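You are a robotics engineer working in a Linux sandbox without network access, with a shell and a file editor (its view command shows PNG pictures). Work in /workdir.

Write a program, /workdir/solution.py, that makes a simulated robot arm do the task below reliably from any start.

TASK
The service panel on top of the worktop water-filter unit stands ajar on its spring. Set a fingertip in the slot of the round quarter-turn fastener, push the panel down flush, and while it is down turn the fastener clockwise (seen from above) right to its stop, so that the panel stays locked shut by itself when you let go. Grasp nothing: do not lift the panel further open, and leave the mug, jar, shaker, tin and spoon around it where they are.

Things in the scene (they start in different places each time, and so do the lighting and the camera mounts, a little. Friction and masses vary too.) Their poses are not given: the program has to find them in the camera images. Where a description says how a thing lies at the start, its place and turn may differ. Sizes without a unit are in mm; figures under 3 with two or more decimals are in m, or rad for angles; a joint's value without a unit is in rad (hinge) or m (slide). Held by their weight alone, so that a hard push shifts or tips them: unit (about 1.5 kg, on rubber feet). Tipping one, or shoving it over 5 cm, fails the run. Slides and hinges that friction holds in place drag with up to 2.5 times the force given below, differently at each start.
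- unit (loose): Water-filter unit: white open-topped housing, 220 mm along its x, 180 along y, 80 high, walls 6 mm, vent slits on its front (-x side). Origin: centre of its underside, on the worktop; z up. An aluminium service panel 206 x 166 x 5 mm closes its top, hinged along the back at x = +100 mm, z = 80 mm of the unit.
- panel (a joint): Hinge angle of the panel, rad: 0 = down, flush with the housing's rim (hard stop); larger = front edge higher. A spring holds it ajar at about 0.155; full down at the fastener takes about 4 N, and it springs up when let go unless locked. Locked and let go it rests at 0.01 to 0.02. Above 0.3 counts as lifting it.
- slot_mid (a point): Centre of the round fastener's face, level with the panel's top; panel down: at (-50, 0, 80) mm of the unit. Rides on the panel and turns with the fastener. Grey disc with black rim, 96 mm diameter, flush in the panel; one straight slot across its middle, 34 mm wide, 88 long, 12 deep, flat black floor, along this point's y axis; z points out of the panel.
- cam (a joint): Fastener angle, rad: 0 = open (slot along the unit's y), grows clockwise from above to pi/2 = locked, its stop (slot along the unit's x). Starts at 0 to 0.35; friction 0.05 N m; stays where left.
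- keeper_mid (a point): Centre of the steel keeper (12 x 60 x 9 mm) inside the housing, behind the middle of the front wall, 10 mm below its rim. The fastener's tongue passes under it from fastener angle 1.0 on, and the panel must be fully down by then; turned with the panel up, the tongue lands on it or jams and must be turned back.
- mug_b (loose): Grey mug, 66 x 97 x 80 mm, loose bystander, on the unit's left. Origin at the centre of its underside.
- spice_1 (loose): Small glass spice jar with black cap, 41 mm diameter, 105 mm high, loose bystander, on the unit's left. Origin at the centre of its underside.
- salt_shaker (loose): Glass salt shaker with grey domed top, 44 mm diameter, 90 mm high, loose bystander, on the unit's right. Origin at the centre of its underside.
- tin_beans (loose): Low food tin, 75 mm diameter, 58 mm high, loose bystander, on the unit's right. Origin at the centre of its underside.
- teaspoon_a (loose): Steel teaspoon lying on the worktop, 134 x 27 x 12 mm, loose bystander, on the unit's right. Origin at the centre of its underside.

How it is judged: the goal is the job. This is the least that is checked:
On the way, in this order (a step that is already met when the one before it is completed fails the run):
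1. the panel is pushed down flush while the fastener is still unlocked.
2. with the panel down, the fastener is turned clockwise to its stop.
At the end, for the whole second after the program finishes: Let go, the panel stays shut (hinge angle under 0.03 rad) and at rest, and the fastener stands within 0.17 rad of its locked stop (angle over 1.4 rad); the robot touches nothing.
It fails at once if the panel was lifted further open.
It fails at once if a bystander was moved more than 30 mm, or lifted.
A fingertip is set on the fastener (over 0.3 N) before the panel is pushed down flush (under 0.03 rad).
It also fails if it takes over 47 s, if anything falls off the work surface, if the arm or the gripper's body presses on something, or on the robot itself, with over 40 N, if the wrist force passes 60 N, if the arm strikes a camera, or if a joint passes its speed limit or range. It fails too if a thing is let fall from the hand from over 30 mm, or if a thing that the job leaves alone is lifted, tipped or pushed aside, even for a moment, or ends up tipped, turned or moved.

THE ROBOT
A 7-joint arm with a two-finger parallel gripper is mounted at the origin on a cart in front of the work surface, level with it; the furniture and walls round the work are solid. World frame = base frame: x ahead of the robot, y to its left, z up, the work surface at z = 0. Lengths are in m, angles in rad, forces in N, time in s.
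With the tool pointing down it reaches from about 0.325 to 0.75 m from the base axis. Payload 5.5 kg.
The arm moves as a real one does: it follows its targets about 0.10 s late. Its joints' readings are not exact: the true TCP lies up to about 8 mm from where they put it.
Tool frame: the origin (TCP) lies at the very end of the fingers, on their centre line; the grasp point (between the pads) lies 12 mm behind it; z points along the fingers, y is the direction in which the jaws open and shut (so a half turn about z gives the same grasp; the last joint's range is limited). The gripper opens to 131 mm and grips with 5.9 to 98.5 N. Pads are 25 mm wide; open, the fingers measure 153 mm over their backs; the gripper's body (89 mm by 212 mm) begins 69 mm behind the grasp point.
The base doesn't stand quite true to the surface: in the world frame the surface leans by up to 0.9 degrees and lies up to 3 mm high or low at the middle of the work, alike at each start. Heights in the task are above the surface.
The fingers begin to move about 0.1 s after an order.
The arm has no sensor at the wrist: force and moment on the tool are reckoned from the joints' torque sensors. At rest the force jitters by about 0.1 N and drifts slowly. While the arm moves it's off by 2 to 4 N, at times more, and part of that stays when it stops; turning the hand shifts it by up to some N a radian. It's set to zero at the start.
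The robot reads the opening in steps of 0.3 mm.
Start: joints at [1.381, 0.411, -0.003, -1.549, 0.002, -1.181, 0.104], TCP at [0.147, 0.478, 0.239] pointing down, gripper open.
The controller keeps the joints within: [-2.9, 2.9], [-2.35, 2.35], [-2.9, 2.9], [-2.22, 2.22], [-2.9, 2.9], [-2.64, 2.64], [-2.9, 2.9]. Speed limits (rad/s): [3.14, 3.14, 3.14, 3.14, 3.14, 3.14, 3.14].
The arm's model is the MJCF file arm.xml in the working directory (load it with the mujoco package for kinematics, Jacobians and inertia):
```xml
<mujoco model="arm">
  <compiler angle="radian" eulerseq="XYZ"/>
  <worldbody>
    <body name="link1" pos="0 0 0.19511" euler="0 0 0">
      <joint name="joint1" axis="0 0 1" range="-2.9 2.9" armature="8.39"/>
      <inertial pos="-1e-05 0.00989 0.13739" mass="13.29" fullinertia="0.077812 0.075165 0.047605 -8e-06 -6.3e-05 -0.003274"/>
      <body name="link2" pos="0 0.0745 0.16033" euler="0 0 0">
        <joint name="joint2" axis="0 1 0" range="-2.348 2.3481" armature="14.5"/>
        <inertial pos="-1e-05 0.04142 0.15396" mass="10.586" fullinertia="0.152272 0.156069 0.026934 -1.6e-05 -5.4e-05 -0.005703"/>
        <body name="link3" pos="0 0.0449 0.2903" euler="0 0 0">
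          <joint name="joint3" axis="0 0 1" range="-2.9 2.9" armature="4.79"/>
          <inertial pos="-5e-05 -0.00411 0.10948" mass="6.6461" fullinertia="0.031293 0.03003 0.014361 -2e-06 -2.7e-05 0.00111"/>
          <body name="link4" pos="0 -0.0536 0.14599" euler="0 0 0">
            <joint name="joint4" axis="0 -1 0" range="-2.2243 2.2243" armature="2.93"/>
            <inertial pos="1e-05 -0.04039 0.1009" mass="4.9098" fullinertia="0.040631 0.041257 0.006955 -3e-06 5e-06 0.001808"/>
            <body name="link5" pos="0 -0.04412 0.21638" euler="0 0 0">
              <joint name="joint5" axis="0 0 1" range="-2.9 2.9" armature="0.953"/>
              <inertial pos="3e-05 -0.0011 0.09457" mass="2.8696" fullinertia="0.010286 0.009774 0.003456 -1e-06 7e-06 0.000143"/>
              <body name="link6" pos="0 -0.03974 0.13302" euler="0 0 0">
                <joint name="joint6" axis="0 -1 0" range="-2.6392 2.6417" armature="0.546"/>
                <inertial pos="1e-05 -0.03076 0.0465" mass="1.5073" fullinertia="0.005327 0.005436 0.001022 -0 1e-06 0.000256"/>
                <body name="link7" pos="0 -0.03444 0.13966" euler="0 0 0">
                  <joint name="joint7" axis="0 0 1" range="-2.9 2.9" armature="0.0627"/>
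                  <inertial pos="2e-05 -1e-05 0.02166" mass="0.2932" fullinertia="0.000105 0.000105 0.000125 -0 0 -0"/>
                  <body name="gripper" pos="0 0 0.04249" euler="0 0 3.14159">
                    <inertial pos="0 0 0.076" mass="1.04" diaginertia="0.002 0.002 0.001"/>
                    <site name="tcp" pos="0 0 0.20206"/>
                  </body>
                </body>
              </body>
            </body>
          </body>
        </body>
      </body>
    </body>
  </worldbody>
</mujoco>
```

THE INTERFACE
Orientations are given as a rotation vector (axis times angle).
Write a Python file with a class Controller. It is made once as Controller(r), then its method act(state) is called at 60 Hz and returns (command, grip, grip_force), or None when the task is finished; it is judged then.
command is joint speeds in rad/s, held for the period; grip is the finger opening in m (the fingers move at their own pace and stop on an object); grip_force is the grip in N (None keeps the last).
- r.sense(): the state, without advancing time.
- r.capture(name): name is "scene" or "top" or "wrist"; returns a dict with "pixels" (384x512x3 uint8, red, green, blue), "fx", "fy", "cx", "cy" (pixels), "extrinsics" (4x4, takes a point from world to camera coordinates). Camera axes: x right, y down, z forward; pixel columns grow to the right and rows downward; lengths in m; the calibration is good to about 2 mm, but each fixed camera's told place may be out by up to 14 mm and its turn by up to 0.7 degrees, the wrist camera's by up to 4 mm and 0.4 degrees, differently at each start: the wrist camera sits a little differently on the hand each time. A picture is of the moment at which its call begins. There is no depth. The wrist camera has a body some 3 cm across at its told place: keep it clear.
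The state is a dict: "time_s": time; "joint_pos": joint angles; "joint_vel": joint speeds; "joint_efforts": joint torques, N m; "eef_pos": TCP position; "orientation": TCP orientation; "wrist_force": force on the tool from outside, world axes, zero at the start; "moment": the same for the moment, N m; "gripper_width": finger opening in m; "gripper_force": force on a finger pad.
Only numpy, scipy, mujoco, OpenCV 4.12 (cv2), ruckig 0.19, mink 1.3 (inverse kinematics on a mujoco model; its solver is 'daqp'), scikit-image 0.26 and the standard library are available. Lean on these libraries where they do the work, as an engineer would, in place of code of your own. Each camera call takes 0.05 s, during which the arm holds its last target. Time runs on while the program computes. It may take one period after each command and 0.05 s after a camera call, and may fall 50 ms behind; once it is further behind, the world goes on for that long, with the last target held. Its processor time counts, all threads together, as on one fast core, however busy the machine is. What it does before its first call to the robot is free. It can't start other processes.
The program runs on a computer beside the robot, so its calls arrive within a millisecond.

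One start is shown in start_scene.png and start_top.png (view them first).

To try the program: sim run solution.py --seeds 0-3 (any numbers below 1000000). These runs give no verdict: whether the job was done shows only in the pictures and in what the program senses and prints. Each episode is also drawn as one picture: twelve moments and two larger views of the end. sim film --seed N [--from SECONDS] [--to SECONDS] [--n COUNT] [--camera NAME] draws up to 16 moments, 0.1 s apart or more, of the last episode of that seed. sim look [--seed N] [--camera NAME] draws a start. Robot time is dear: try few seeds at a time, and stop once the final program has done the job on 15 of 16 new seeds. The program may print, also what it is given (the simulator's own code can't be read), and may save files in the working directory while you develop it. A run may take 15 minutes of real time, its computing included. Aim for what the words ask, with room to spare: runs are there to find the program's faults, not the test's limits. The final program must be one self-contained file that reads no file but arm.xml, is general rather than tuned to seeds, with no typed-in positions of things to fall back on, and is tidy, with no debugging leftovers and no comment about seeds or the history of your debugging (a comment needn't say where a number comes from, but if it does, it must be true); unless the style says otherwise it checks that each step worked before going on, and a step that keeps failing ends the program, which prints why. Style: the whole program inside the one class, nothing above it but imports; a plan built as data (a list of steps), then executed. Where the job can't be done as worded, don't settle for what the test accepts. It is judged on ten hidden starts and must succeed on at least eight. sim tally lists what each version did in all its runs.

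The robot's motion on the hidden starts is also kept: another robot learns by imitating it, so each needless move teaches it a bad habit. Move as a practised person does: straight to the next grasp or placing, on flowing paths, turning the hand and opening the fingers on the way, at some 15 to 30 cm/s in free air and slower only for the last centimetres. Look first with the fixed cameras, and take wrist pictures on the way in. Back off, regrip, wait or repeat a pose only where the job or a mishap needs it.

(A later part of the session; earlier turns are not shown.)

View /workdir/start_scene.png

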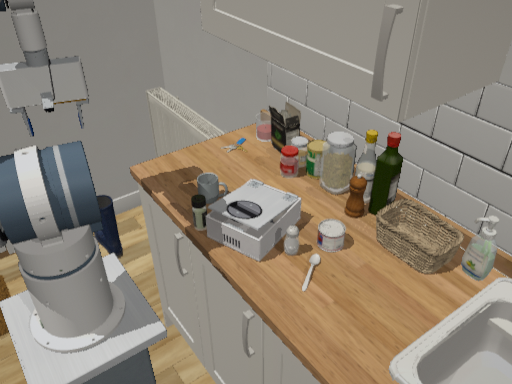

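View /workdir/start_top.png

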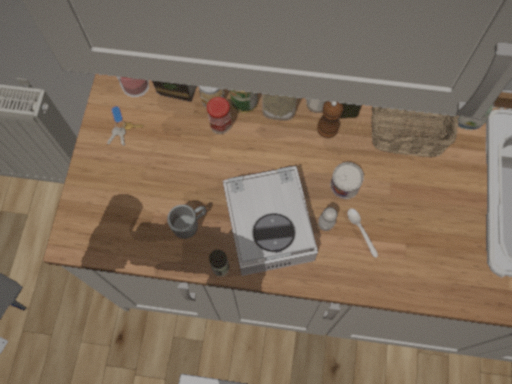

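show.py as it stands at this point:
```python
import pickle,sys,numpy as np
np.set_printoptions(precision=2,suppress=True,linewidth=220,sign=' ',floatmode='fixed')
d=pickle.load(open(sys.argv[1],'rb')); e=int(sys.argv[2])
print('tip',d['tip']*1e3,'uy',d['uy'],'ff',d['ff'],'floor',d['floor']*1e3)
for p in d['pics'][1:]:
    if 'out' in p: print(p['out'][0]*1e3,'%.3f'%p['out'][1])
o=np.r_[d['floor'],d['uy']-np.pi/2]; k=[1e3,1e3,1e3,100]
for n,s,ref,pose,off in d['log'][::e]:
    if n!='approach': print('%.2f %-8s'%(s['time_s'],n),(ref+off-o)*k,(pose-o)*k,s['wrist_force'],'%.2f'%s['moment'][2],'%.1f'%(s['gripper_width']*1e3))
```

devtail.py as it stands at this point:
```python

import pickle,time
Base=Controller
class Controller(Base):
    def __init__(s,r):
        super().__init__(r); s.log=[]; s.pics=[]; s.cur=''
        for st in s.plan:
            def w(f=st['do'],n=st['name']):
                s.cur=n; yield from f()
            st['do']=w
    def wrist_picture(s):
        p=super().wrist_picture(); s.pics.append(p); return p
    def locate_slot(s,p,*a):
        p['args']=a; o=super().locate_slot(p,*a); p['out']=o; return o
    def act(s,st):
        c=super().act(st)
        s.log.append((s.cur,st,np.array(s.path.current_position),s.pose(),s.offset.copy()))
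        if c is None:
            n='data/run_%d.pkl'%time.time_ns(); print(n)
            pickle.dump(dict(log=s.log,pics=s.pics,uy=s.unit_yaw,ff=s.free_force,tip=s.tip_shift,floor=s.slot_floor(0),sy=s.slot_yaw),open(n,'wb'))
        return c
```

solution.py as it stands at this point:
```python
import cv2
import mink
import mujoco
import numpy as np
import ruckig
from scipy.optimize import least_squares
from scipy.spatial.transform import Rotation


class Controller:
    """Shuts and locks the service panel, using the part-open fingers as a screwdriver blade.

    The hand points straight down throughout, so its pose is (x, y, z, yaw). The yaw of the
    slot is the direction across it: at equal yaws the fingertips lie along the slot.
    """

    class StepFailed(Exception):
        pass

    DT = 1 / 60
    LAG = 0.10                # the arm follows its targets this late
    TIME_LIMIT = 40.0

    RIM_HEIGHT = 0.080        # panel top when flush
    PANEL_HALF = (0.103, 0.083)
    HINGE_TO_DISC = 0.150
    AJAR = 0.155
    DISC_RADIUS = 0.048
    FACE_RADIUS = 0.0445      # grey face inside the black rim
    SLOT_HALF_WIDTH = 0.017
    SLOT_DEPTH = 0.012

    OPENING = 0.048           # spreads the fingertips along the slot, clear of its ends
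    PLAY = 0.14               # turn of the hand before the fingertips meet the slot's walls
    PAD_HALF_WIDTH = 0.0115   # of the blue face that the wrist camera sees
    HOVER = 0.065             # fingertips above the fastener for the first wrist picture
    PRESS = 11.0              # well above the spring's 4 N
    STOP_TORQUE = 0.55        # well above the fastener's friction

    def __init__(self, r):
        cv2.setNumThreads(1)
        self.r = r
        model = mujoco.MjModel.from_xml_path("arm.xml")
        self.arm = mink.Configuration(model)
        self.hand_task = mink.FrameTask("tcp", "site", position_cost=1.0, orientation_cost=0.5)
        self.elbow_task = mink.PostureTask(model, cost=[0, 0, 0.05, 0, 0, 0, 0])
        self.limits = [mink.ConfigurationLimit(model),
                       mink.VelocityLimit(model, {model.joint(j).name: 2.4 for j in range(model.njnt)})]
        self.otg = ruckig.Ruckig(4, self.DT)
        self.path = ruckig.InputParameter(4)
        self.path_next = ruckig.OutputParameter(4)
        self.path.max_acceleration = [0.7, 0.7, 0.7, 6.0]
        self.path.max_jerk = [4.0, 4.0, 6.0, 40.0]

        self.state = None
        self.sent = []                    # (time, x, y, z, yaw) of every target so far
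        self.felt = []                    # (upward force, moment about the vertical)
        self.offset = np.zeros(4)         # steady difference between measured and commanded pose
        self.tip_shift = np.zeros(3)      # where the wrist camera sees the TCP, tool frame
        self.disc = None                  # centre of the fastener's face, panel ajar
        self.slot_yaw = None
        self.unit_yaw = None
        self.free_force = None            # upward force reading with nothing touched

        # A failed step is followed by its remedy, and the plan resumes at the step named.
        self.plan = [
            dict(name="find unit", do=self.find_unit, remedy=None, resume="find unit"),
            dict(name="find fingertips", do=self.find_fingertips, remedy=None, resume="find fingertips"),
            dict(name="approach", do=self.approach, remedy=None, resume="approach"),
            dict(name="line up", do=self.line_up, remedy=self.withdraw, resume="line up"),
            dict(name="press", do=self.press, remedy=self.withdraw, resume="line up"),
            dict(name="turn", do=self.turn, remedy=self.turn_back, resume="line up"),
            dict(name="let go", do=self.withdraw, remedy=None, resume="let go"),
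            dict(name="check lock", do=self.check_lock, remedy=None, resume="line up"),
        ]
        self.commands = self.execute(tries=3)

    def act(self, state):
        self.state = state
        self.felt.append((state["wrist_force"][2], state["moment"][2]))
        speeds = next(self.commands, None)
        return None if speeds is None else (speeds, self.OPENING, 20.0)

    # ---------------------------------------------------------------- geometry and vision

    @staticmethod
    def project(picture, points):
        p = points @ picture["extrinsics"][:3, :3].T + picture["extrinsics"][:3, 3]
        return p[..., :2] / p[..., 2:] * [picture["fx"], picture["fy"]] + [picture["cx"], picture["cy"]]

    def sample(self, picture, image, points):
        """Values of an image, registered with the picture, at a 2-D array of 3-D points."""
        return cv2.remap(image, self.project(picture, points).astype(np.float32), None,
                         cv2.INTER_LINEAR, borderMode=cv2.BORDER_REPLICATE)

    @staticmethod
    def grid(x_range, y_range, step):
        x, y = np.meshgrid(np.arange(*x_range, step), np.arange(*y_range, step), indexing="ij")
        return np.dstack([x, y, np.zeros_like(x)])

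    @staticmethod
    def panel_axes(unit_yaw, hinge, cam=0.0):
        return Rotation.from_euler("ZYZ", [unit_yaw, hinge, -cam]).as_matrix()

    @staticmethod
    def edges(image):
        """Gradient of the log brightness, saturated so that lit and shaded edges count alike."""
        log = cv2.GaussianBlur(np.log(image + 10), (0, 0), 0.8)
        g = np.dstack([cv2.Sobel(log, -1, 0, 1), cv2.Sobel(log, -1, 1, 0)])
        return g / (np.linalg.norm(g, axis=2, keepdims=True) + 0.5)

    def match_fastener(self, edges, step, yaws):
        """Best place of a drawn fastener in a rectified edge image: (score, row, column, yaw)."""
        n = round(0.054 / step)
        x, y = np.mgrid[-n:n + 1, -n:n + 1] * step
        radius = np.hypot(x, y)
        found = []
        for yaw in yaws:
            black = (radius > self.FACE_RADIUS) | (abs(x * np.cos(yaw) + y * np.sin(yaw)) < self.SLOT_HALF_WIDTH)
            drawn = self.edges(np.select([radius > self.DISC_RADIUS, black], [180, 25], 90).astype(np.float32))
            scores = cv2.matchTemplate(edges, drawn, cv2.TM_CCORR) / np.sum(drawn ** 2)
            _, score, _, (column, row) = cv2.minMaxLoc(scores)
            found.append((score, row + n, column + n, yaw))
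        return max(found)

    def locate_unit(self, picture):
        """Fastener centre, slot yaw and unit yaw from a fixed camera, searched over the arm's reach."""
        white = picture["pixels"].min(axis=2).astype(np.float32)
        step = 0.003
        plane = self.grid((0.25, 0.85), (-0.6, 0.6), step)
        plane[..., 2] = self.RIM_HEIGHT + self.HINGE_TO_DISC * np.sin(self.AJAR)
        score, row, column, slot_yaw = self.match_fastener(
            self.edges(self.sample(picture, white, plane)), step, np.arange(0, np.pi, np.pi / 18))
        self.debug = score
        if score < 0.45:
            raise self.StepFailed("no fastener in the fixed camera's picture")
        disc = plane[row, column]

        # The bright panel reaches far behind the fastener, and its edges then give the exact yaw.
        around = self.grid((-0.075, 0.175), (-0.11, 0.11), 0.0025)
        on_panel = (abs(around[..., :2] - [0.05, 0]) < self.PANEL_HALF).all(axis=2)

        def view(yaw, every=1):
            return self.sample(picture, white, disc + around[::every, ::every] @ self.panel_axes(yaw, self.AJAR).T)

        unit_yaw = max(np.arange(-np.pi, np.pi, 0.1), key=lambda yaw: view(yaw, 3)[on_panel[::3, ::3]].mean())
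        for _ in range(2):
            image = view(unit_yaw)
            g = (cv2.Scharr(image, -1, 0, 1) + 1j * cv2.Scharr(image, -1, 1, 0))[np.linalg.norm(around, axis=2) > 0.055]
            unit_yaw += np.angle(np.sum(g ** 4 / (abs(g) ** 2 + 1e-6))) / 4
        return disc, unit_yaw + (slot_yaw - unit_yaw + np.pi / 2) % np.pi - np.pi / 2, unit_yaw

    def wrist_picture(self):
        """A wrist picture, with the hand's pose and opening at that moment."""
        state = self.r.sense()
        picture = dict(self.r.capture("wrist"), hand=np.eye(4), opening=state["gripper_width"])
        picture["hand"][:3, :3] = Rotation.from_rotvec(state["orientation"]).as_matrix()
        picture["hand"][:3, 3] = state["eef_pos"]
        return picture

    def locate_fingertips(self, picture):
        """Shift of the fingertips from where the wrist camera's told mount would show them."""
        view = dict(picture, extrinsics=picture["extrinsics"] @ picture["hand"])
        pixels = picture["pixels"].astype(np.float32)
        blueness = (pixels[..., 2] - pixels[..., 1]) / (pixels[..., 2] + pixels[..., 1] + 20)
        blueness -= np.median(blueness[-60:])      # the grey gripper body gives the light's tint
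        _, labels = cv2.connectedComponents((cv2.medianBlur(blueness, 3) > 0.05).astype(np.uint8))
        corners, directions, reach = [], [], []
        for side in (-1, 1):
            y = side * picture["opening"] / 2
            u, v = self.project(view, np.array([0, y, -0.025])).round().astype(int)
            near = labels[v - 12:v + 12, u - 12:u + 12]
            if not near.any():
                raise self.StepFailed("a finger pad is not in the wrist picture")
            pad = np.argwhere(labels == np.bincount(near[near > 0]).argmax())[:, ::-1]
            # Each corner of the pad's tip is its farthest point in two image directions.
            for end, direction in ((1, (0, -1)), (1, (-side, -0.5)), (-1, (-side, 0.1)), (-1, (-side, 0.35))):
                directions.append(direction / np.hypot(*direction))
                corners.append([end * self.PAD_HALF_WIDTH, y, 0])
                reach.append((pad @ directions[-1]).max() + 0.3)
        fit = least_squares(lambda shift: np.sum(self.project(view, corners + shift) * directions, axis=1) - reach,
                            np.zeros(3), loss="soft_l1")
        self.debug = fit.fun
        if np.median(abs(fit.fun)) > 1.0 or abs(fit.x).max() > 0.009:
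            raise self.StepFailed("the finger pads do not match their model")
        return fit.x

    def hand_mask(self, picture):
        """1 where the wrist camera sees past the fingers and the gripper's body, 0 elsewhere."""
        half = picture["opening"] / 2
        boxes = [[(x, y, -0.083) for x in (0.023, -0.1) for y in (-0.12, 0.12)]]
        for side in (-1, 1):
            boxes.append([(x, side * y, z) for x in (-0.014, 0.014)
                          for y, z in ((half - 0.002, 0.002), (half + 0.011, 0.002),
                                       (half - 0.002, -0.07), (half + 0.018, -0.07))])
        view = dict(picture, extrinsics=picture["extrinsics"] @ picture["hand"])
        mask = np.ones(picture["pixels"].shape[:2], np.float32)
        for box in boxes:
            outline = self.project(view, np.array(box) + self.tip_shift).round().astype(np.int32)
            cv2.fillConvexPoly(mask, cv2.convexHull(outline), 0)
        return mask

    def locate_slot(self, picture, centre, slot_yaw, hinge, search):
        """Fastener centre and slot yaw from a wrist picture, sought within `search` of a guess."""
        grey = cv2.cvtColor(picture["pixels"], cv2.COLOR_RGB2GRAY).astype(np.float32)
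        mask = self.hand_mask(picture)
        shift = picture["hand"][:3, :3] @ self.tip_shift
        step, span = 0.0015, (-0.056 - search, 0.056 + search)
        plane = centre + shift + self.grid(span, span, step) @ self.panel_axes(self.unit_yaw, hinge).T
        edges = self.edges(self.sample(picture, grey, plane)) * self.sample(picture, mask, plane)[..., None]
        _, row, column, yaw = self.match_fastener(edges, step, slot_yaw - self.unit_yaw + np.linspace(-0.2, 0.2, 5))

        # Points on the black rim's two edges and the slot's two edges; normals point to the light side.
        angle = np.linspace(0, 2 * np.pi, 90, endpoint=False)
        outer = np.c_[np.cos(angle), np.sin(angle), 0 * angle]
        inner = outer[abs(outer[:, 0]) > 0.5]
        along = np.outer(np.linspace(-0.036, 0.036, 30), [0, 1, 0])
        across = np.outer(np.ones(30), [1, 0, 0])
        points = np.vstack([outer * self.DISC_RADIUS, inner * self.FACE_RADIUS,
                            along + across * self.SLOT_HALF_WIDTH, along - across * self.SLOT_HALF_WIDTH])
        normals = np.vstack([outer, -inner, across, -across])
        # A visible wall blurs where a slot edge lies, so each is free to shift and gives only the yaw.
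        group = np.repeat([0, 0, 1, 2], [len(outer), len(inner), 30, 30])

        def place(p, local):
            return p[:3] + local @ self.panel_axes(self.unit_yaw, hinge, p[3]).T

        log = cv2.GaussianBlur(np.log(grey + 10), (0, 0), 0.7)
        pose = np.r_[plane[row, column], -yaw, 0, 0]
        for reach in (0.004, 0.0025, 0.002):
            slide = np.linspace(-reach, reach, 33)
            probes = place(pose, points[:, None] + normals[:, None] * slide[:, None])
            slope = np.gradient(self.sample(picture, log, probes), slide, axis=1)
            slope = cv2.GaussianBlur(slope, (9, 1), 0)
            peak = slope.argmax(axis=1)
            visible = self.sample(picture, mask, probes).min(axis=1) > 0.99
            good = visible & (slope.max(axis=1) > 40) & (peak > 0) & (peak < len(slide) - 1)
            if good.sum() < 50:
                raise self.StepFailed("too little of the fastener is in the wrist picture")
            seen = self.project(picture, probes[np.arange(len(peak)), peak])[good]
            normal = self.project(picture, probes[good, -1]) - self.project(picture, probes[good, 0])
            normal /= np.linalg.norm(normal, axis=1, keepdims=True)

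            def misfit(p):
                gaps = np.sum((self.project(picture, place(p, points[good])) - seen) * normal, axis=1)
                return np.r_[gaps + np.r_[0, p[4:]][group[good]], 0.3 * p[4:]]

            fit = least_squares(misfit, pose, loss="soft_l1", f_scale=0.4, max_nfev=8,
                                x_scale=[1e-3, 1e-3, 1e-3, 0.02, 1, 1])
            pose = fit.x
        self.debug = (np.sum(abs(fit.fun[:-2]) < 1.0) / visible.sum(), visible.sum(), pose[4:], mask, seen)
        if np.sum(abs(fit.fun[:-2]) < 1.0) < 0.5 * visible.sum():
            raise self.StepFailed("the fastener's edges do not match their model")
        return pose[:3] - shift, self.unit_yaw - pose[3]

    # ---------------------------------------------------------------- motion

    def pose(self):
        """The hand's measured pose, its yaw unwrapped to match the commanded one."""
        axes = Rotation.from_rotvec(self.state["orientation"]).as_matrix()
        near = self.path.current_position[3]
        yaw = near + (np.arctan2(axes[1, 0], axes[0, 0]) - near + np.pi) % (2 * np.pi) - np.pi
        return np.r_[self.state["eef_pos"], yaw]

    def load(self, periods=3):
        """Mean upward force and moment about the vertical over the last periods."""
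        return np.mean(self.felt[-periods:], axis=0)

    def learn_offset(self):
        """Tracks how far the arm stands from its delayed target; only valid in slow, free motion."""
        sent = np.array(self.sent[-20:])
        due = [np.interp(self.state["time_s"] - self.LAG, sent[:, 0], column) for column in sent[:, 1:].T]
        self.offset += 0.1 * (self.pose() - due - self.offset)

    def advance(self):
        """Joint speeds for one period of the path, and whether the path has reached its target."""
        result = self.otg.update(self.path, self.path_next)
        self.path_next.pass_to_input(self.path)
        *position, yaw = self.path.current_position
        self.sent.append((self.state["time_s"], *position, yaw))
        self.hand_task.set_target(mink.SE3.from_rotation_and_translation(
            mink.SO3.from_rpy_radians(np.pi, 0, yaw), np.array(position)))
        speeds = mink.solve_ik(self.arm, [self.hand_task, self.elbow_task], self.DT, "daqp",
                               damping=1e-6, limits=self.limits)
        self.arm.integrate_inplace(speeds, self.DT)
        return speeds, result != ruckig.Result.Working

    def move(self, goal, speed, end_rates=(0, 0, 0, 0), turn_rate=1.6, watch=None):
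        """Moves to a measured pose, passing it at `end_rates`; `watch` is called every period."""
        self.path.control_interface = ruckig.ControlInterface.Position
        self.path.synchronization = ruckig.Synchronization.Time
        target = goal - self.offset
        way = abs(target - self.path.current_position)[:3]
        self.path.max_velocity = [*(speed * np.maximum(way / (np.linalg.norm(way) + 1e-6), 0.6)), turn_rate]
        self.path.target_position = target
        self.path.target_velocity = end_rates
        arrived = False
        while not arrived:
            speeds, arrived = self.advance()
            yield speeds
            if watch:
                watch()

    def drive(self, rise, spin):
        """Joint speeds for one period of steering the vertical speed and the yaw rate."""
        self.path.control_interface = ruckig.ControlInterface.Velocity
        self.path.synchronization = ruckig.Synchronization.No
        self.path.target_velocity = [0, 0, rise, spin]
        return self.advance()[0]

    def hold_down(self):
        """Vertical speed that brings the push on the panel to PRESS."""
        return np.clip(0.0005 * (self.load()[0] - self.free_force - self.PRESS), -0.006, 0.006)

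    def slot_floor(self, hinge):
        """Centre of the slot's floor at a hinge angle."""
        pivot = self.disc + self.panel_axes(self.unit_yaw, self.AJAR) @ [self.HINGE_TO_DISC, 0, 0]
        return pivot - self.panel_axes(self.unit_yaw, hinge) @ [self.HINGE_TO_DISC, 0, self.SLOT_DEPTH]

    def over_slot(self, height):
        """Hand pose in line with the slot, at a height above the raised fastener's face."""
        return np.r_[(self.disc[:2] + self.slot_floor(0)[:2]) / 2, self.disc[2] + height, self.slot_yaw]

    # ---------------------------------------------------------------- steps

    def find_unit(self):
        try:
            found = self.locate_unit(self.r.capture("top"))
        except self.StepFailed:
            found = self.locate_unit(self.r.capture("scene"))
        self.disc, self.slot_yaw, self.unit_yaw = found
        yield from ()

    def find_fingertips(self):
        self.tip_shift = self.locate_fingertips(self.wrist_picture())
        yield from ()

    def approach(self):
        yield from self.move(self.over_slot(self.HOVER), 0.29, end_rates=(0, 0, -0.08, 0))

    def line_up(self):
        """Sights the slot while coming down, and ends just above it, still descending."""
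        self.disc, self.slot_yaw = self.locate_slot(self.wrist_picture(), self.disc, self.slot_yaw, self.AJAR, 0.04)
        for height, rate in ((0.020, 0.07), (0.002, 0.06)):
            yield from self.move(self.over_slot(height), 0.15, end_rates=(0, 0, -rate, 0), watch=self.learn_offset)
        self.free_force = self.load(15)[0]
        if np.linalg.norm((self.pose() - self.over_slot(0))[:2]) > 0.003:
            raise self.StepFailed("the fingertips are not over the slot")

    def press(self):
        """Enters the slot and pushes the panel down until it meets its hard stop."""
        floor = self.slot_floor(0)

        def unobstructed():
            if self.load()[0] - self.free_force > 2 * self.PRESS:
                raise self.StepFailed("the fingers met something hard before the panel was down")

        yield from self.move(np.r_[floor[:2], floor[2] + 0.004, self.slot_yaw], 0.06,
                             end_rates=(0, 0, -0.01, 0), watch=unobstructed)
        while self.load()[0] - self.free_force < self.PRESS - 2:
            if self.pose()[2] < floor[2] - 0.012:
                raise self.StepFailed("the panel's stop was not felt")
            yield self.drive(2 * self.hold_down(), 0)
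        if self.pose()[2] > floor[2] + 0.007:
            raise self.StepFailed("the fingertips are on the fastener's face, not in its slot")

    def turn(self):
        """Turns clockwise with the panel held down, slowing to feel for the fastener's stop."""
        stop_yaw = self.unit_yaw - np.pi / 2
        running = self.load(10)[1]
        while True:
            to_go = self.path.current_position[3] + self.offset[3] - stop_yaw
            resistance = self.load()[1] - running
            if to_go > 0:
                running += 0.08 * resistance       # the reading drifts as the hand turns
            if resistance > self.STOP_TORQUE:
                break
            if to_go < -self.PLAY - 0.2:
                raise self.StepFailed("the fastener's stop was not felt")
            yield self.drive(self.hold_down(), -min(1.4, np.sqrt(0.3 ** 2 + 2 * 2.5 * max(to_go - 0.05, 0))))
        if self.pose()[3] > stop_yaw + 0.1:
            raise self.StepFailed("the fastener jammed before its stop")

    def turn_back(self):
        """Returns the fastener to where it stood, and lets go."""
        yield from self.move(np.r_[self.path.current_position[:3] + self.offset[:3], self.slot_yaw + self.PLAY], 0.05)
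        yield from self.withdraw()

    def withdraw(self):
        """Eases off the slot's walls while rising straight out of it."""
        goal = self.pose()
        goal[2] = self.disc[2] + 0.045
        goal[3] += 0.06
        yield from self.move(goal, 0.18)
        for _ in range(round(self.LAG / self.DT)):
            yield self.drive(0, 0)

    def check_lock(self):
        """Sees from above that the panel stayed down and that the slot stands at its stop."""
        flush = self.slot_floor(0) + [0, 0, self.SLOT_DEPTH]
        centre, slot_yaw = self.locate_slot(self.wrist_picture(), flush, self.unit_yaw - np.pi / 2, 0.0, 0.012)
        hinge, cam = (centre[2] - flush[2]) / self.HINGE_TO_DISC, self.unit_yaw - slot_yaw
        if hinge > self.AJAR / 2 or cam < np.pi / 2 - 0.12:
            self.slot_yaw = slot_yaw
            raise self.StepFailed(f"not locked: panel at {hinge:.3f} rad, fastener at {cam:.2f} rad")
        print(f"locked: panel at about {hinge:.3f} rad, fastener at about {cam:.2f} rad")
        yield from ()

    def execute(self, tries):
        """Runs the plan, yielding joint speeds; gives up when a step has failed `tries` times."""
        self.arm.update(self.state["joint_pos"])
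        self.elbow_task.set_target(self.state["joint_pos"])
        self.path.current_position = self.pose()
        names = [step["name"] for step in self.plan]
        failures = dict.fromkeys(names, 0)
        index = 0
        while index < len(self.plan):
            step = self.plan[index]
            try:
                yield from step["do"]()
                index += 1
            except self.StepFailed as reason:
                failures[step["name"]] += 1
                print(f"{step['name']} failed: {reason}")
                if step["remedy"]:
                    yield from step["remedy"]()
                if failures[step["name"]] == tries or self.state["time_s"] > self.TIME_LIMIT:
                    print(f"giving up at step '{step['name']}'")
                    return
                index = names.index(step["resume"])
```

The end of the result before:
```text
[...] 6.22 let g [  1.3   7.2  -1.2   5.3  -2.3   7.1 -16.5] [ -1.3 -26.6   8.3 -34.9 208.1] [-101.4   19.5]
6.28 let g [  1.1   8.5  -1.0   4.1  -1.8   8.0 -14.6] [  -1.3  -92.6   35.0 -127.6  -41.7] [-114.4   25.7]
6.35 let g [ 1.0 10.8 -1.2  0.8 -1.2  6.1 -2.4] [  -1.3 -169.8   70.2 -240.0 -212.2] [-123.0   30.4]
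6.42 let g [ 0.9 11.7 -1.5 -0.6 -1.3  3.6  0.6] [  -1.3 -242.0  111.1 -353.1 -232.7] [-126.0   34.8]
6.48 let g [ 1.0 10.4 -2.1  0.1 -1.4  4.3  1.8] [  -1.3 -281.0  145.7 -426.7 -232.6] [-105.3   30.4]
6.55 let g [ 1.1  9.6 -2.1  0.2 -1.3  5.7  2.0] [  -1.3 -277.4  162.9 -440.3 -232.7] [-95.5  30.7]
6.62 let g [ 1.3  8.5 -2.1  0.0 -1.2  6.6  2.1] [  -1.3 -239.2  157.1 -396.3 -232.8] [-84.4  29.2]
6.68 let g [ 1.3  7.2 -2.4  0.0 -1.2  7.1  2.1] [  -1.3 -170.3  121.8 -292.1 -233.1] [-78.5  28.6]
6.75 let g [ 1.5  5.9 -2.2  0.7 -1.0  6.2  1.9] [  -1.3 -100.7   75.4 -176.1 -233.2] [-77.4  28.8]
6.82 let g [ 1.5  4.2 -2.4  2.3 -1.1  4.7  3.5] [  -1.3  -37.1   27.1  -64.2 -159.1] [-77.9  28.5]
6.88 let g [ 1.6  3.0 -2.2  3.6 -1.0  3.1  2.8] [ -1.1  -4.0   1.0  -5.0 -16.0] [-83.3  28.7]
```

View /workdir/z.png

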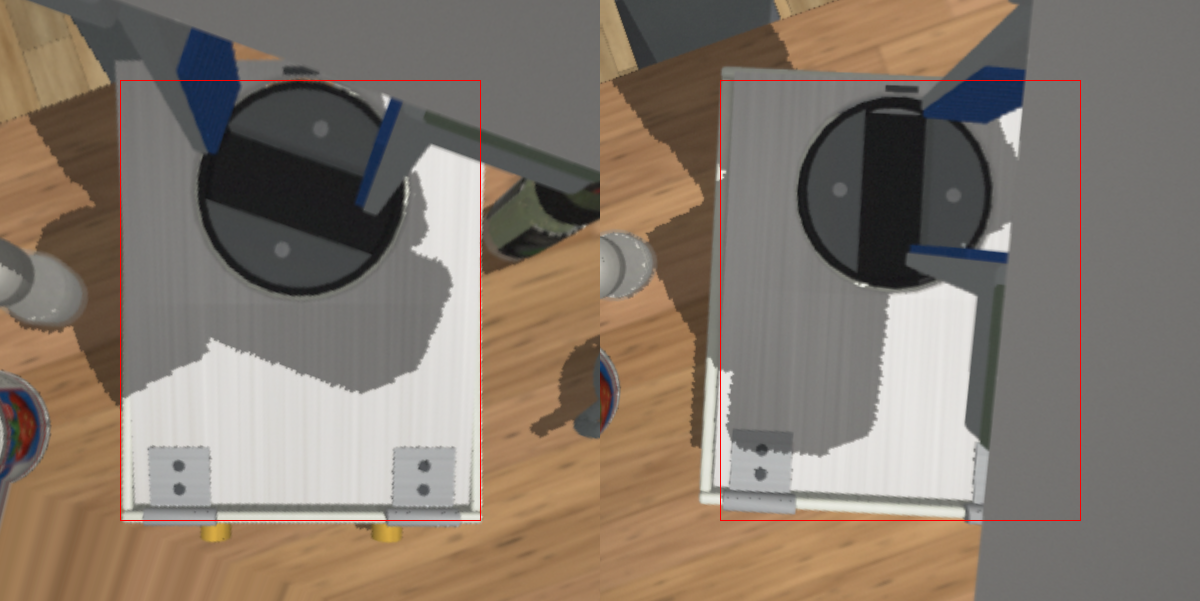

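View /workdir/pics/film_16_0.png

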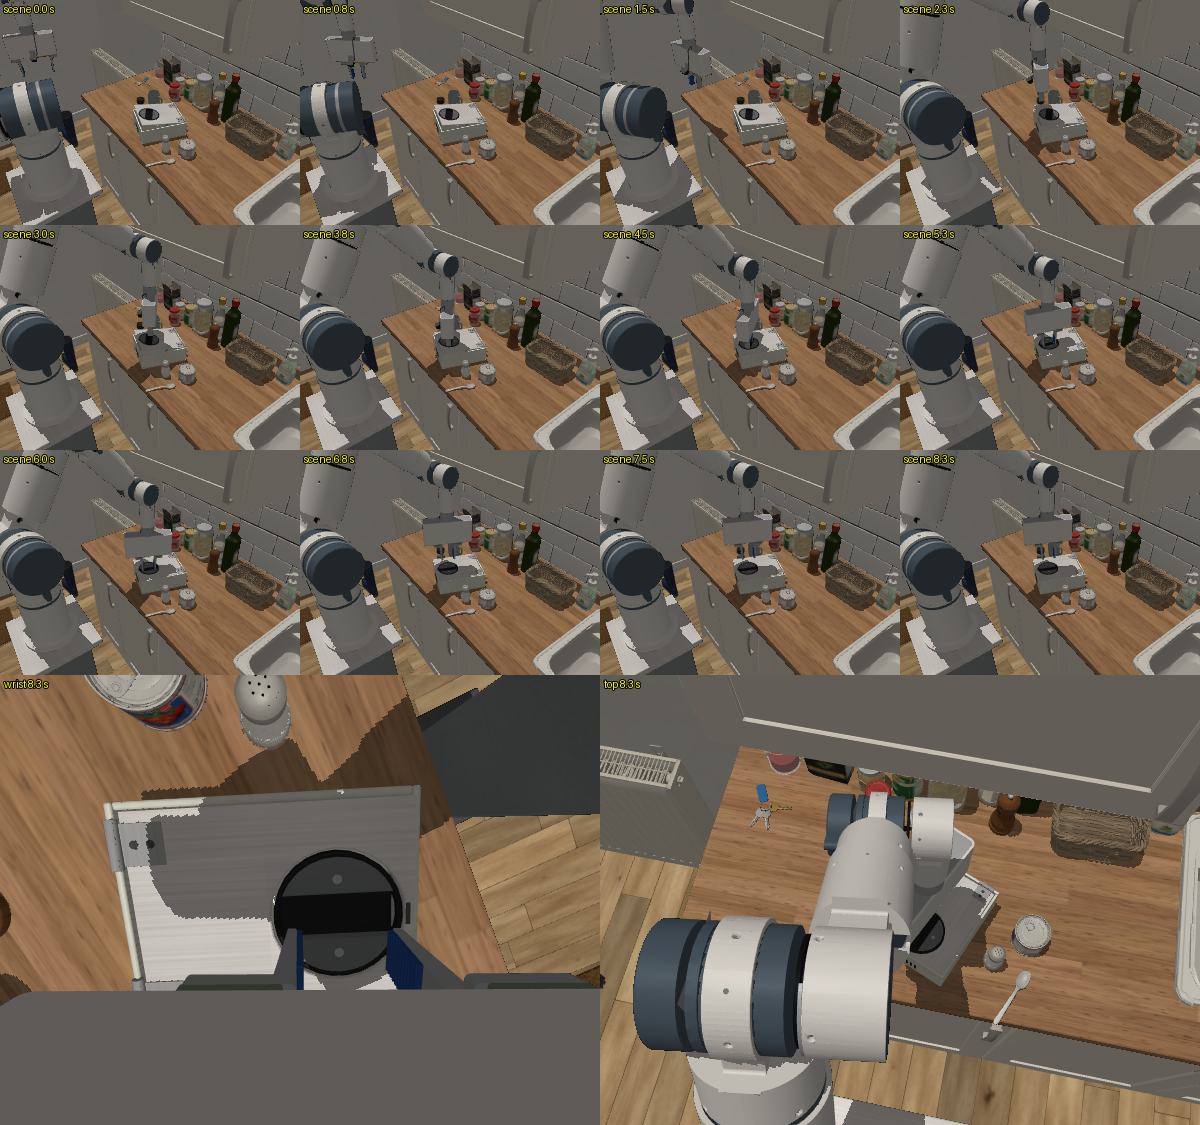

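```bash
cd /workdir; python - <<'E'
s=open('solution.py').read()
def rep(a,b):
    global s
    assert s.count(a)==1,a
    s=s.replace(a,b)
def between(a,b,new):
    global s
    i=s.index(a); j=s.index(b,i); s=s[:i]+new+s[j:]
between("    OPENING =","    def __init__",'''    OPENING = 0.052           # spreads the fingertips along the slot, clear of its ends
    PLAY = 0.15               # turn of the hand before the fingertips meet the slot's walls
    PAD_HALF_WIDTH = 0.0115   # of the blue face that the wrist camera sees
    HOVER = 0.065             # fingertips above the fastener for the wrist picture
    PUSH = (7.5, 22.0)        # range of the push on the shut panel; its spring takes 4 N
    STOP_TORQUE = 0.4         # well above the fastener's friction, well below what turns the unit
    # Friction holds a reversing joint still until its target has moved this far.
    SLACK = np.array([0, 0.011, 0, 0.0075, 0, 0.005, 0])

''')
between("        self.sent = []","        self.tip_shift",'''        self.sent = []                    # (time, joint targets) of every period so far
        self.felt = []                    # (upward force, moment about the vertical) likewise
        self.bias = np.zeros(model.nq)    # how far the joints stand from their targets
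''')
between("    def learn_offset","    def drive",'''    def track_bias(self):
        """Follows the joints' error against their delayed targets; valid only in free motion."""
        sent = np.array(self.sent[-20:])
        due = [np.interp(self.state["time_s"] - self.LAG, sent[:, 0], column) for column in sent[:, 1:].T]
        self.bias += 0.08 * (self.state["joint_pos"] - due - self.bias)

    def solve_joints(self):
        """Brings the arm model to the path's current pose."""
        *position, yaw = self.path.current_position
        self.hand_task.set_target(mink.SE3.from_rotation_and_translation(
            mink.SO3.from_rpy_radians(np.pi, 0, yaw), np.array(position)))
        self.arm.integrate_inplace(mink.solve_ik(self.arm, [self.hand_task, self.elbow_task], self.DT, "daqp",
                                                 damping=1e-6, limits=self.limits), self.DT)

    def advance(self):
        """Joint speeds for one period of the path, and whether the path has reached its target."""
        result = self.otg.update(self.path, self.path_next)
        self.path_next.pass_to_input(self.path)
        self.solve_joints()
        self.sent.append(np.r_[self.state["time_s"], self.arm.q - self.bias])
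        return (self.sent[-1] - self.sent[-2])[1:] / self.DT, result != ruckig.Result.Working

    def move(self, goal, speed, end_rise=0.0, each_period=None):
        """Moves to a pose, passing it with the vertical speed `end_rise`."""
        self.path.control_interface = ruckig.ControlInterface.Position
        self.path.synchronization = ruckig.Synchronization.Time
        way = abs(goal - self.path.current_position)[:3]
        limits = speed * np.maximum(way / (np.linalg.norm(way) + 1e-6), 0.6)
        self.path.max_velocity = [*np.maximum(limits, 1.01 * abs(end_rise)), self.TURN_RATE]
        self.path.target_position = goal
        self.path.target_velocity = [0, 0, end_rise, 0]
        arrived = False
        while not arrived:
            if each_period:
                each_period()
            speeds, arrived = self.advance()
            yield speeds

''')
rep("    TIME_LIMIT","    TURN_RATE = 1.4\n    TIME_LIMIT")
between("    def hold_down","    def slot_floor",'''    def push(self):
        return self.load()[0] - self.free_force

    def hold_down(self):
        """Vertical speed that keeps the push on the shut panel within PUSH."""
        return np.clip(0.001 * (self.push() - np.clip(self.push(), *self.PUSH)), -0.004, 0.004)

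''')
between("    def approach","    def check_lock",'''    def approach(self):
        yield from self.move(self.over_slot(self.HOVER), 0.29, -0.08, self.track_bias)

    def line_up(self):
        """Sights the slot while coming down, and ends just above it, still descending."""
        self.disc, self.slot_yaw = self.locate_slot(self.wrist_picture(), self.disc, self.slot_yaw, self.AJAR, 0.04)
        for height, rise in ((0.018, -0.08), (0.002, -0.07)):
            yield from self.move(self.over_slot(height), 0.13, rise, self.track_bias)
        self.free_force = self.load(15)[0]
        if np.linalg.norm((self.pose() - self.over_slot(0))[:2]) > 0.003:
            raise self.StepFailed("the fingertips are not over the slot")

    def press(self):
        """Enters the slot and pushes the panel down, creeping onto its hard stop."""
        floor = self.slot_floor(0)
        while self.push() < self.PUSH[0]:
            to_go = self.path.current_position[2] - floor[2] - 0.009
            if to_go < -0.02:
                raise self.StepFailed("the panel's stop was not felt")
            yield self.drive(-min(0.07, np.sqrt(0.008 ** 2 + 2 * 0.15 * max(to_go, 0))), 0)
        if self.pose()[2] > floor[2] + 0.013:
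            raise self.StepFailed("the fingertips stopped too high to be in the slot with the panel down")

    def turn(self):
        """Turns clockwise with the panel held down, creeping onto the fastener's stop."""
        stop_yaw = self.unit_yaw - np.pi / 2
        running = self.load(10)[1]
        while True:
            past = stop_yaw - self.pose()[3]
            resistance = self.load()[1] - running
            if past < 0:
                running += 0.08 * resistance       # the reading drifts as the hand turns
            if past > self.PLAY / 2 and resistance > self.STOP_TORQUE:
                return
            if resistance > 2 * self.STOP_TORQUE:
                if past > -0.05:
                    return
                raise self.StepFailed("the fastener jammed before its stop")
            if past > self.PLAY + 0.15:
                raise self.StepFailed("the fastener's stop was not felt")
            to_go = self.path.current_position[3] - (stop_yaw - self.PLAY + 0.06)
            yield self.drive(self.hold_down(), -min(self.TURN_RATE, np.sqrt(0.08 ** 2 + 2 * 2.0 * max(to_go, 0))))

    def turn_back(self):
        """Returns the fastener to where it stood, and lets go."""
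        yield from self.move(np.r_[self.path.current_position[:3], self.slot_yaw], 0.05)
        yield from self.withdraw()

    def withdraw(self):
        """Rises straight out of the slot, easing off its walls on the way."""
        x, y, z, _ = self.path.current_position
        yaw = self.pose()[3] + 0.08
        jacobian = self.arm.get_frame_jacobian("tcp", "site")
        upward = np.sign(np.linalg.pinv(jacobian) @ [0, 0, -1, 0, 0, 0])
        shares = iter([0.25] * 4)

        def take_up_slack():
            self.bias -= next(shares, 0) * self.SLACK * upward

        yield from self.move(np.array([x, y, z + 0.018, yaw]), 0.08, 0.08, take_up_slack)
        yield from self.move(np.array([x, y, max(z + 0.04, self.disc[2] + 0.045), yaw]), 0.18)
        for _ in range(round(self.LAG / self.DT)):
            yield self.drive(0, 0)

''')
rep('''        self.path.current_position = self.pose()
''','''        self.path.current_position = self.pose()
        self.solve_joints()
        self.bias = self.arm.q - self.state["joint_pos"]
        self.sent.append(np.r_[self.state["time_s"], self.state["joint_pos"]])
''')
open('solution.py','w').write(s)
E
sed -i 's/s.offset.copy()/0/' devtail.py
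cat > summ.py <<'E'
import pickle,sys,re,numpy as np,cv2,solution
np.set_printoptions(precision=1,suppress=True,linewidth=220,sign=' ',floatmode='fixed')
c=solution.Controller(None); ims=[]
txt=open(sys.argv[1]).read()
for seed,f in re.findall(r'seed (\d+): .*?(data/run\S*pkl)',txt,re.S):
    d=pickle.load(open(f,'rb')); L=d['log']; fl=d['floor']; stop=d['uy']-np.pi/2
    ph=lambda n:[l for l in L if l[0]==n]
    try:
        t=ph('turn'); g=ph('let go'); pr=ph('press')
        F=np.array([l[1]['wrist_force'][2] for l in t])-d['ff']; F=np.convolve(F,np.ones(3)/3,'valid')
        M=np.array([l[1]['moment'][2] for l in t+g]); base=np.mean([l[1]['moment'][2] for l in t if .05<l[3][3]-stop<.3])
        zc=t[10][3][2]
        lat=max(np.linalg.norm(l[3][:2]-t[-1][3][:2]) for l in g if l[3][2]<zc+.015)
        ent=min(pr,key=lambda l:abs(l[3][2]-fl[2]-.036))
        a,b=d['pics'][1],d['pics'][-1]
        print(seed,'T%.1f'%L[-1][1]['time_s'],'tip',d['tip']*1e3,'zc %.1f dz %.1f'%(zc*1e3,(zc-fl[2])*1e3),'entry',(ent[3][:2]-fl[:2])*1e3,'F %.0f..%.0f'%(F[8:].min(),F.max()),'M %.2f'%(M[len(t)-40:].max()-base),'past %.3f'%(stop-min(l[3][3] for l in t+g)),'lift %.1f'%(lat*1e3),'end',(b['out'][0]-fl-[0,0,.012])*1e3,'cam0 %.2f cam %.3f'%(d['uy']-a['out'][1],d['uy']-b['out'][1]),'t press %.1f turn %.1f'%(len(pr)/60,len(t)/60))
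    except Exception as e: print(seed,f,repr(e))
    row=[]
    for p in (d['pics'][1],d['pics'][-1]):
        G=c.grid((-.08,.18),(-.11,.11),.0008)@c.panel_axes(d['uy'],0).T+[*fl[:2],zc+.012]+p['hand'][:3,:3]@d['tip']
        im=c.sample(p,p['pixels'],G)[...,::-1].copy()
        cv2.rectangle(im,(25,25),(250,300),(0,0,255),1); cv2.putText(im,seed,(2,14),0,.5,(0,255,0)); row.append(im)
    ims.append(np.hstack(row))
while len(ims)%4: ims.append(0*ims[0])
cv2.imwrite('z.png',np.vstack([np.hstack(ims[i:i+4]) for i in range(0,len(ims),4)]))
E
cat solution.py devtail.py > dev.py; sim run dev.py --seeds 0-2 | tee o.txt; python summ.py o.txt; python show.py $(grep -o 'data/run.*pkl' o.txt|head -1) 3
```

View /workdir/z.png

```text
seed 0: ran (8.22 s)
  peaks (forces smoothed over 0.04 s; joint_speed as a share of its limit): {'wrist_N': 19.46, 'joint_speed': 0.45}
  printed:
    locked: panel at about 0.025 rad, fastener at about 1.57 rad
    data/run_1799215033172511864.pkl
seed 1: ran (8.32 s, 0.08 s of it while the program computed)
  peaks (forces smoothed over 0.04 s; joint_speed as a share of its limit): {'wrist_N': 31.64, 'joint_speed': 0.45}
  printed:
    locked: panel at about 0.026 rad, fastener at about 1.59 rad
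    data/run_1799215033871934215.pkl
seed 2: ran (8.36 s, 0.06 s of it while the program computed)
  peaks (forces smoothed over 0.04 s; joint_speed as a share of its limit): {'wrist_N': 19.93, 'joint_speed': 0.45}
  printed:
    locked: panel at about 0.023 rad, fastener at about 1.59 rad
    data/run_1799215034314490109.pkl
seed 0 drawn, picture: /workdir/pics/film_19_0.png
seed 1 drawn, picture: /workdir/pics/film_19_1.png
seed 2 drawn, picture: /workdir/pics/film_19_2.png
3 run
0 T6.9 tip [-3.0  0.1 -2.8] zc 69.0 dz 5.7 entry [ 0.5 -0.1] F 13..20 M 0.87 past 0.096 lift 1.2 end [ 1.2 -0.5  3.7] cam0 0.32 cam 1.573 t press 0.9 turn 1.5
1 T7.0 tip [-2.3 -3.8 -2.5] zc 68.7 dz 6.2 entry [ 1.6 -1.8] F 19..31 M 0.51 past 0.124 lift 3.9 end [ 1.1  1.0  3.9] cam0 0.16 cam 1.585 t press 1.0 turn 1.9
2 T7.0 tip [-3.5 -0.3 -1.2] zc 68.7 dz 4.9 entry [ 0.4 -0.1] F 16..21 M 0.89 past 0.098 lift 0.9 end [ 1.1  0.0  3.5] cam0 0.27 cam 1.586 t press 1.0 turn 1.5
tip [-3.01  0.09 -2.81] uy -0.3379954538184702 ff -0.4785965639133207 floor [ 498.97   26.06   63.26]
[ 500.66   25.46   98.42] -0.655
[ 500.17   25.54   78.98] -1.911
2.70 line up  [ 11.16  -7.74 101.59 121.09] [ 12.28  -8.71 106.35 120.82] [ 3.45 -9.99 -2.25] -0.49 52.1
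2.75 line up  [ 10.80  -7.38  97.05 121.42] [ 13.78  -8.42 104.60 120.67] [  2.84 -10.01  -0.45] -0.50 52.1
2.80 line up  [  9.67  -6.42  91.45 122.01] [ 15.23  -8.75 102.44 120.60] [  4.64 -10.92   1.01] -0.52 52.1
2.85 line up  [  7.94  -5.24  85.22 122.62] [ 14.69  -8.58  97.66 120.63] [  4.37 -11.12   0.21] -0.54 52.1
2.90 line up  [  6.07  -4.06  78.91 123.22] [ 12.15  -8.21  91.12 121.13] [  4.93 -10.24  -0.30] -0.50 52.1
2.95 line up  [  4.20  -2.88  72.60 123.83] [  9.05  -7.15  84.28 121.80] [ 3.63 -9.89  0.80] -0.49 52.1
3.00 line up  [  2.45  -1.70  66.36 124.43] [  6.51  -5.59  77.78 122.58] [ 4.23 -9.99 -1.58] -0.50 52.1
3.05 line up  [  1.28  -0.72  60.70 125.03] [  4.44  -4.08  71.67 123.34] [  6.24 -10.00  -1.71] -0.55 52.1
3.10 line up  [  0.88  -0.33  56.10 125.39] [  2.62  -2.58  65.77 124.10] [ 3.88 -9.70 -0.62] -0.49 52.1
3.15 line up  [  0.85  -0.30  52.06 125.42] [  1.17  -1.23  60.30 124.79] [ 3.29 -9.72 -1.61] -0.48 52.1
3.20 line up  [  0.85  -0.30  47.94 125.42] [  0.52  -0.49  55.59 125.26] [ 2.84 -9.34 -0.90] -0.45 52.1
3.25 line up  [  0.85  -0.30  43.56 125.42] [  0.62  -0.19  51.39 125.50] [ 4.02 -9.75  0.51] -0.49 52.1
3.30 line up  [  0.85  -0.30  39.56 125.42] [  0.94  -0.03  47.24 125.62] [ 3.03 -9.19 -1.72] -0.44 52.1
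3.35 line up  [  0.85  -0.30  36.02 125.42] [   1.01    0.04   42.95  125.69] [  3.52 -10.41  -0.30] -0.49 52.1
3.40 press    [  0.85  -0.30  32.52 125.42] [  0.68  -0.02  38.74 125.71] [ 2.34 -8.97 -0.34] -0.40 52.1
3.45 press    [  0.85  -0.30  29.02 125.42] [  0.46  -0.07  34.97 125.73] [ 2.62 -9.23  0.75] -0.43 52.1
3.50 press    [  0.85  -0.30  25.52 125.42] [   0.50    0.00   31.46  125.76] [ 3.22 -7.92  1.28] -0.40 52.1
3.55 press    [  0.85  -0.30  22.06 125.42] [   0.43    0.08   28.03  125.79] [ 1.90 -8.66 -0.10] -0.43 52.1
3.60 press    [  0.85  -0.30  18.90 125.42] [   0.29    0.15   24.51  125.81] [  2.67 -10.46  -0.40] -0.53 52.1
3.65 press    [  0.85  -0.30  16.14 125.42] [   0.19    0.19   21.06  125.84] [ 2.81 -8.96  0.34] -0.46 52.1
3.70 press    [  0.85  -0.30  13.78 125.42] [   0.16    0.22   17.84  125.86] [ 3.12 -9.09  1.01] -0.46 52.1
3.75 press    [  0.85  -0.30  11.83 125.42] [   0.17    0.23   14.99  125.88] [ 2.64 -8.71  0.08] -0.42 52.1
3.80 press    [  0.85  -0.30  10.30 125.42] [   0.23    0.23   12.60  125.89] [  3.10 -10.69   2.60] -0.51 52.1
3.85 press    [  0.85  -0.30   9.22 125.42] [   0.32    0.22   10.68  125.89] [  2.54 -11.25   3.64] -0.50 52.1
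3.90 press    [  0.85  -0.30   8.60 125.42] [   0.40    0.23    9.19  125.84] [  3.51 -11.19   3.15] -0.49 52.1
3.95 press    [  0.85  -0.30   8.19 125.42] [   0.46    0.22    8.13  125.80] [  2.59 -11.00   3.48] -0.45 52.1
4.00 press    [  0.85  -0.30   7.79 125.42] [   0.50    0.22    7.49  125.80] [  2.59 -10.58   4.15] -0.43 51.8
4.05 press    [  0.85  -0.30   7.39 125.42] [   0.52    0.21    7.13  125.78] [  2.80 -10.09   4.03] -0.42 51.8
4.10 press    [  0.85  -0.30   6.99 125.42] [   0.54    0.18    6.82  125.74] [ 3.02 -9.60  4.15] -0.43 51.8
4.15 press    [  0.85  -0.30   6.59 125.42] [   0.55    0.17    6.50  125.71] [ 3.55 -8.96  4.59] -0.43 52.1
4.20 press    [  0.85  -0.30   6.19 125.42] [   0.59    0.17    6.12  125.70] [ 3.60 -8.91  5.19] -0.43 52.1
4.25 turn     [  0.85  -0.30   5.83 125.39] [   0.62    0.13    5.94  125.76] [ 3.11 -9.04 11.02] -0.43 52.1
4.30 turn     [  0.85  -0.30   5.77 125.03] [   0.64    0.13    5.81  125.78] [ 2.03 -8.93 14.47] -0.41 51.8
4.35 turn     [  0.85  -0.30   5.77 123.84] [   0.66    0.12    5.74  125.80] [ 0.65 -9.11 16.45] -0.38 51.8
4.40 turn     [  0.85  -0.30   5.77 121.33] [   0.61    0.16    5.71  125.50] [-0.33 -9.02 17.03] -0.34 51.8
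4.45 turn     [  0.85  -0.30   5.77 117.33] [   0.58    0.21    5.72  124.10] [ 0.45 -9.89 17.42] -0.38 51.8
4.50 turn     [  0.85  -0.30   5.77 111.92] [   0.59    0.23    5.72  121.54] [ -0.18 -10.56  19.19] -0.40 51.8
4.55 turn     [  0.85  -0.30   5.77 105.50] [   0.61    0.29    5.73  117.64] [-0.55 -9.43 18.29] -0.34 51.8
4.60 turn     [ 0.85 -0.30  5.77 98.58] [   0.65    0.31    5.73  112.50] [-0.92 -9.80 18.98] -0.36 51.8
4.65 turn     [ 0.85 -0.30  5.77 91.58] [   0.70    0.34    5.74  106.44] [ -0.89 -10.61  17.79] -0.40 51.8
4.70 turn     [ 0.85 -0.30  5.77 84.58] [  0.75   0.38   5.75  99.86] [-0.73 -9.75 19.73] -0.38 51.8
4.75 turn     [ 0.85 -0.30  5.77 77.58] [  0.85   0.41   5.75  93.03] [ -0.90 -11.48  17.43] -0.45 51.8
4.80 turn     [ 0.85 -0.30  5.77 70.58] [  0.94   0.42   5.76  86.10] [ -2.07 -10.09  18.04] -0.40 51.8
4.85 turn     [ 0.85 -0.30  5.77 63.58] [  1.00   0.45   5.76  79.13] [ -1.62 -11.79  17.62] -0.47 51.8
4.90 turn     [ 0.85 -0.30  5.77 56.58] [  1.09   0.48   5.76  72.15] [ -2.16 -10.99  17.60] -0.44 51.8
4.95 turn     [ 0.85 -0.30  5.77 49.58] [  1.16   0.49   5.76  65.16] [ -1.86 -11.58  16.61] -0.48 51.8
5.00 turn     [ 0.85 -0.30  5.77 42.58] [  1.25   0.51   5.77  58.16] [ -3.02 -11.47  16.36] -0.47 51.8
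5.05 turn     [ 0.85 -0.30  5.77 35.59] [  1.34   0.55   5.77  51.16] [ -1.75 -11.56  16.88] -0.46 51.8
5.10 turn     [ 0.85 -0.30  5.77 28.78] [  1.43   0.55   5.77  44.17] [ -3.74 -11.42  16.75] -0.48 51.8
5.15 turn     [ 0.85 -0.30  5.77 22.47] [  1.52   0.55   5.77  37.23] [ -4.29 -12.14  17.07] -0.52 51.8
5.20 turn     [ 0.85 -0.30  5.77 16.69] [  1.61   0.56   5.76  30.55] [ -2.65 -11.64  15.24] -0.47 52.1
5.25 turn     [ 0.85 -0.30  5.77 11.45] [  1.72   0.57   5.76  24.27] [ -3.19 -13.37  14.53] -0.56 52.1
5.30 turn     [ 0.85 -0.30  5.77  6.75] [  1.80   0.59   5.76  18.48] [ -1.35 -10.48  13.52] -0.41 52.1
5.35 turn     [ 0.85 -0.30  5.77  2.60] [  1.91   0.61   5.76  13.20] [ -3.01 -11.63  15.44] -0.48 52.1
5.40 turn     [ 0.85 -0.30  5.77 -1.00] [ 1.97  0.64  5.75  8.45] [ -2.42 -12.53  12.99] -0.50 52.1
5.45 turn     [ 0.85 -0.30  5.77 -4.04] [ 2.05  0.66  5.76  4.25] [ -2.88 -11.94  14.08] -0.49 52.1
5.50 turn     [ 0.85 -0.30  5.77 -6.50] [ 2.12  0.66  5.76  0.59] [ -2.31 -11.55  12.18] -0.48 52.1
5.55 turn     [ 0.85 -0.30  5.77 -8.35] [ 2.17  0.67  5.75 -2.50] [ -2.38 -10.69  13.25] -0.43 52.1
5.60 turn     [ 0.85 -0.30  5.77 -9.55] [ 2.35  1.05  5.75 -4.94] [-3.54 -7.89 13.41] -0.38 52.1
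5.65 turn     [  0.85  -0.30   5.77 -10.14] [ 2.43  1.30  5.74 -6.49] [-3.27 -9.64 12.31] -0.02 52.1
5.70 let go   [  0.85  -0.30   5.77 -10.54] [ 2.31  1.16  5.73 -7.52] [ -3.08 -10.73  12.24] 0.24 52.1
5.75 let go   [  0.85  -0.30   6.06 -10.74] [ 2.17  1.03  5.72 -8.27] [ -2.86 -11.06  13.86] 0.36 52.1
5.80 let go   [  0.85  -0.30   7.24 -10.28] [ 2.09  0.93  5.73 -8.75] [ -4.47 -10.75  12.76] 0.39 52.1
5.85 let go   [ 0.85 -0.30  9.02 -8.78] [ 1.79  0.70  6.22 -9.30] [ -2.53 -12.35   3.06] -0.10 52.1
5.90 let go   [ 0.85 -0.30 10.86 -6.52] [ 1.49  0.46  7.71 -9.51] [ -3.55 -14.69   2.16] -0.67 52.1
5.95 let go   [ 0.85 -0.30 12.71 -4.01] [ 1.28  0.93  9.39 -7.97] [ -3.12 -12.65  -1.81] -0.58 52.1
6.00 let go   [ 0.85 -0.30 14.56 -1.73] [ 1.38  1.11 11.46 -5.97] [ -3.32 -10.70  -2.05] -0.53 52.1
6.05 let go   [ 0.85 -0.30 16.72 -0.21] [ 1.85  0.78 13.69 -3.81] [ -4.03 -12.46  -0.69] -0.61 52.1
6.10 let go   [ 0.85 -0.30 19.83  0.39] [ 1.77  0.88 15.52 -1.81] [ -3.64 -11.19  -2.08] -0.55 52.1
6.15 let go   [ 0.85 -0.30 23.70  0.48] [ 1.47  1.08 17.63 -0.40] [ -2.41 -11.39  -0.76] -0.53 52.1
6.20 let go   [ 0.85 -0.30 27.74  0.48] [  1.31   0.87  20.79   0.30] [ -2.16 -13.21  -1.70] -0.58 52.1
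6.25 let go   [ 0.85 -0.30 32.28  0.48] [  2.02   0.89  25.34   0.61] [ -3.81 -12.00  -1.53] -0.58 52.1
6.30 let go   [ 0.85 -0.30 38.06  0.48] [  3.14   1.27  30.56   0.78] [ -3.70 -11.41  -0.73] -0.57 52.1
6.35 let go   [ 0.85 -0.30 45.23  0.48] [  3.74   1.36  36.09   0.82] [ -2.47 -12.38  -0.73] -0.60 52.1
6.40 let go   [ 0.85 -0.30 53.11  0.48] [  3.79   1.24  42.32   0.81] [ -3.50 -13.11  -1.03] -0.62 52.1
6.45 let go   [ 0.85 -0.30 60.94  0.48] [  3.87   1.35  49.60   0.83] [ -3.57 -11.92  -1.03] -0.60 52.1
6.50 let go   [ 0.85 -0.30 67.98  0.48] [  4.12   1.44  57.57   0.84] [ -4.35 -13.42  -0.86] -0.69 52.1
6.55 let go   [ 0.85 -0.30 73.53  0.48] [  4.38   1.37  65.62   0.82] [ -4.45 -12.33  -0.54] -0.62 52.1
6.60 let go   [ 0.85 -0.30 77.32  0.48] [  4.73   1.43  73.06   0.82] [ -3.06 -13.91   0.30] -0.66 52.1
6.65 let go   [ 0.85 -0.30 79.38  0.48] [  5.08   1.55  79.16   0.83] [ -2.52 -12.41  -0.06] -0.60 52.1
6.70 let go   [ 0.85 -0.30 80.08  0.48] [  5.31   1.53  83.43   0.83] [ -2.10 -11.45  -0.55] -0.54 52.1
6.75 let go   [ 0.85 -0.30 80.16  0.48] [  5.34   1.52  85.75   0.82] [ -3.94 -12.15  -0.01] -0.62 52.1
6.80 let go   [ 0.85 -0.30 80.16  0.48] [  5.05   1.55  86.37   0.83] [ -5.05 -12.09  -0.93] -0.66 52.1
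6.85 let go   [ 0.85 -0.30 80.16  0.48] [  4.55   1.48  86.15   0.82] [ -4.09 -11.83  -2.13] -0.62 52.1
```

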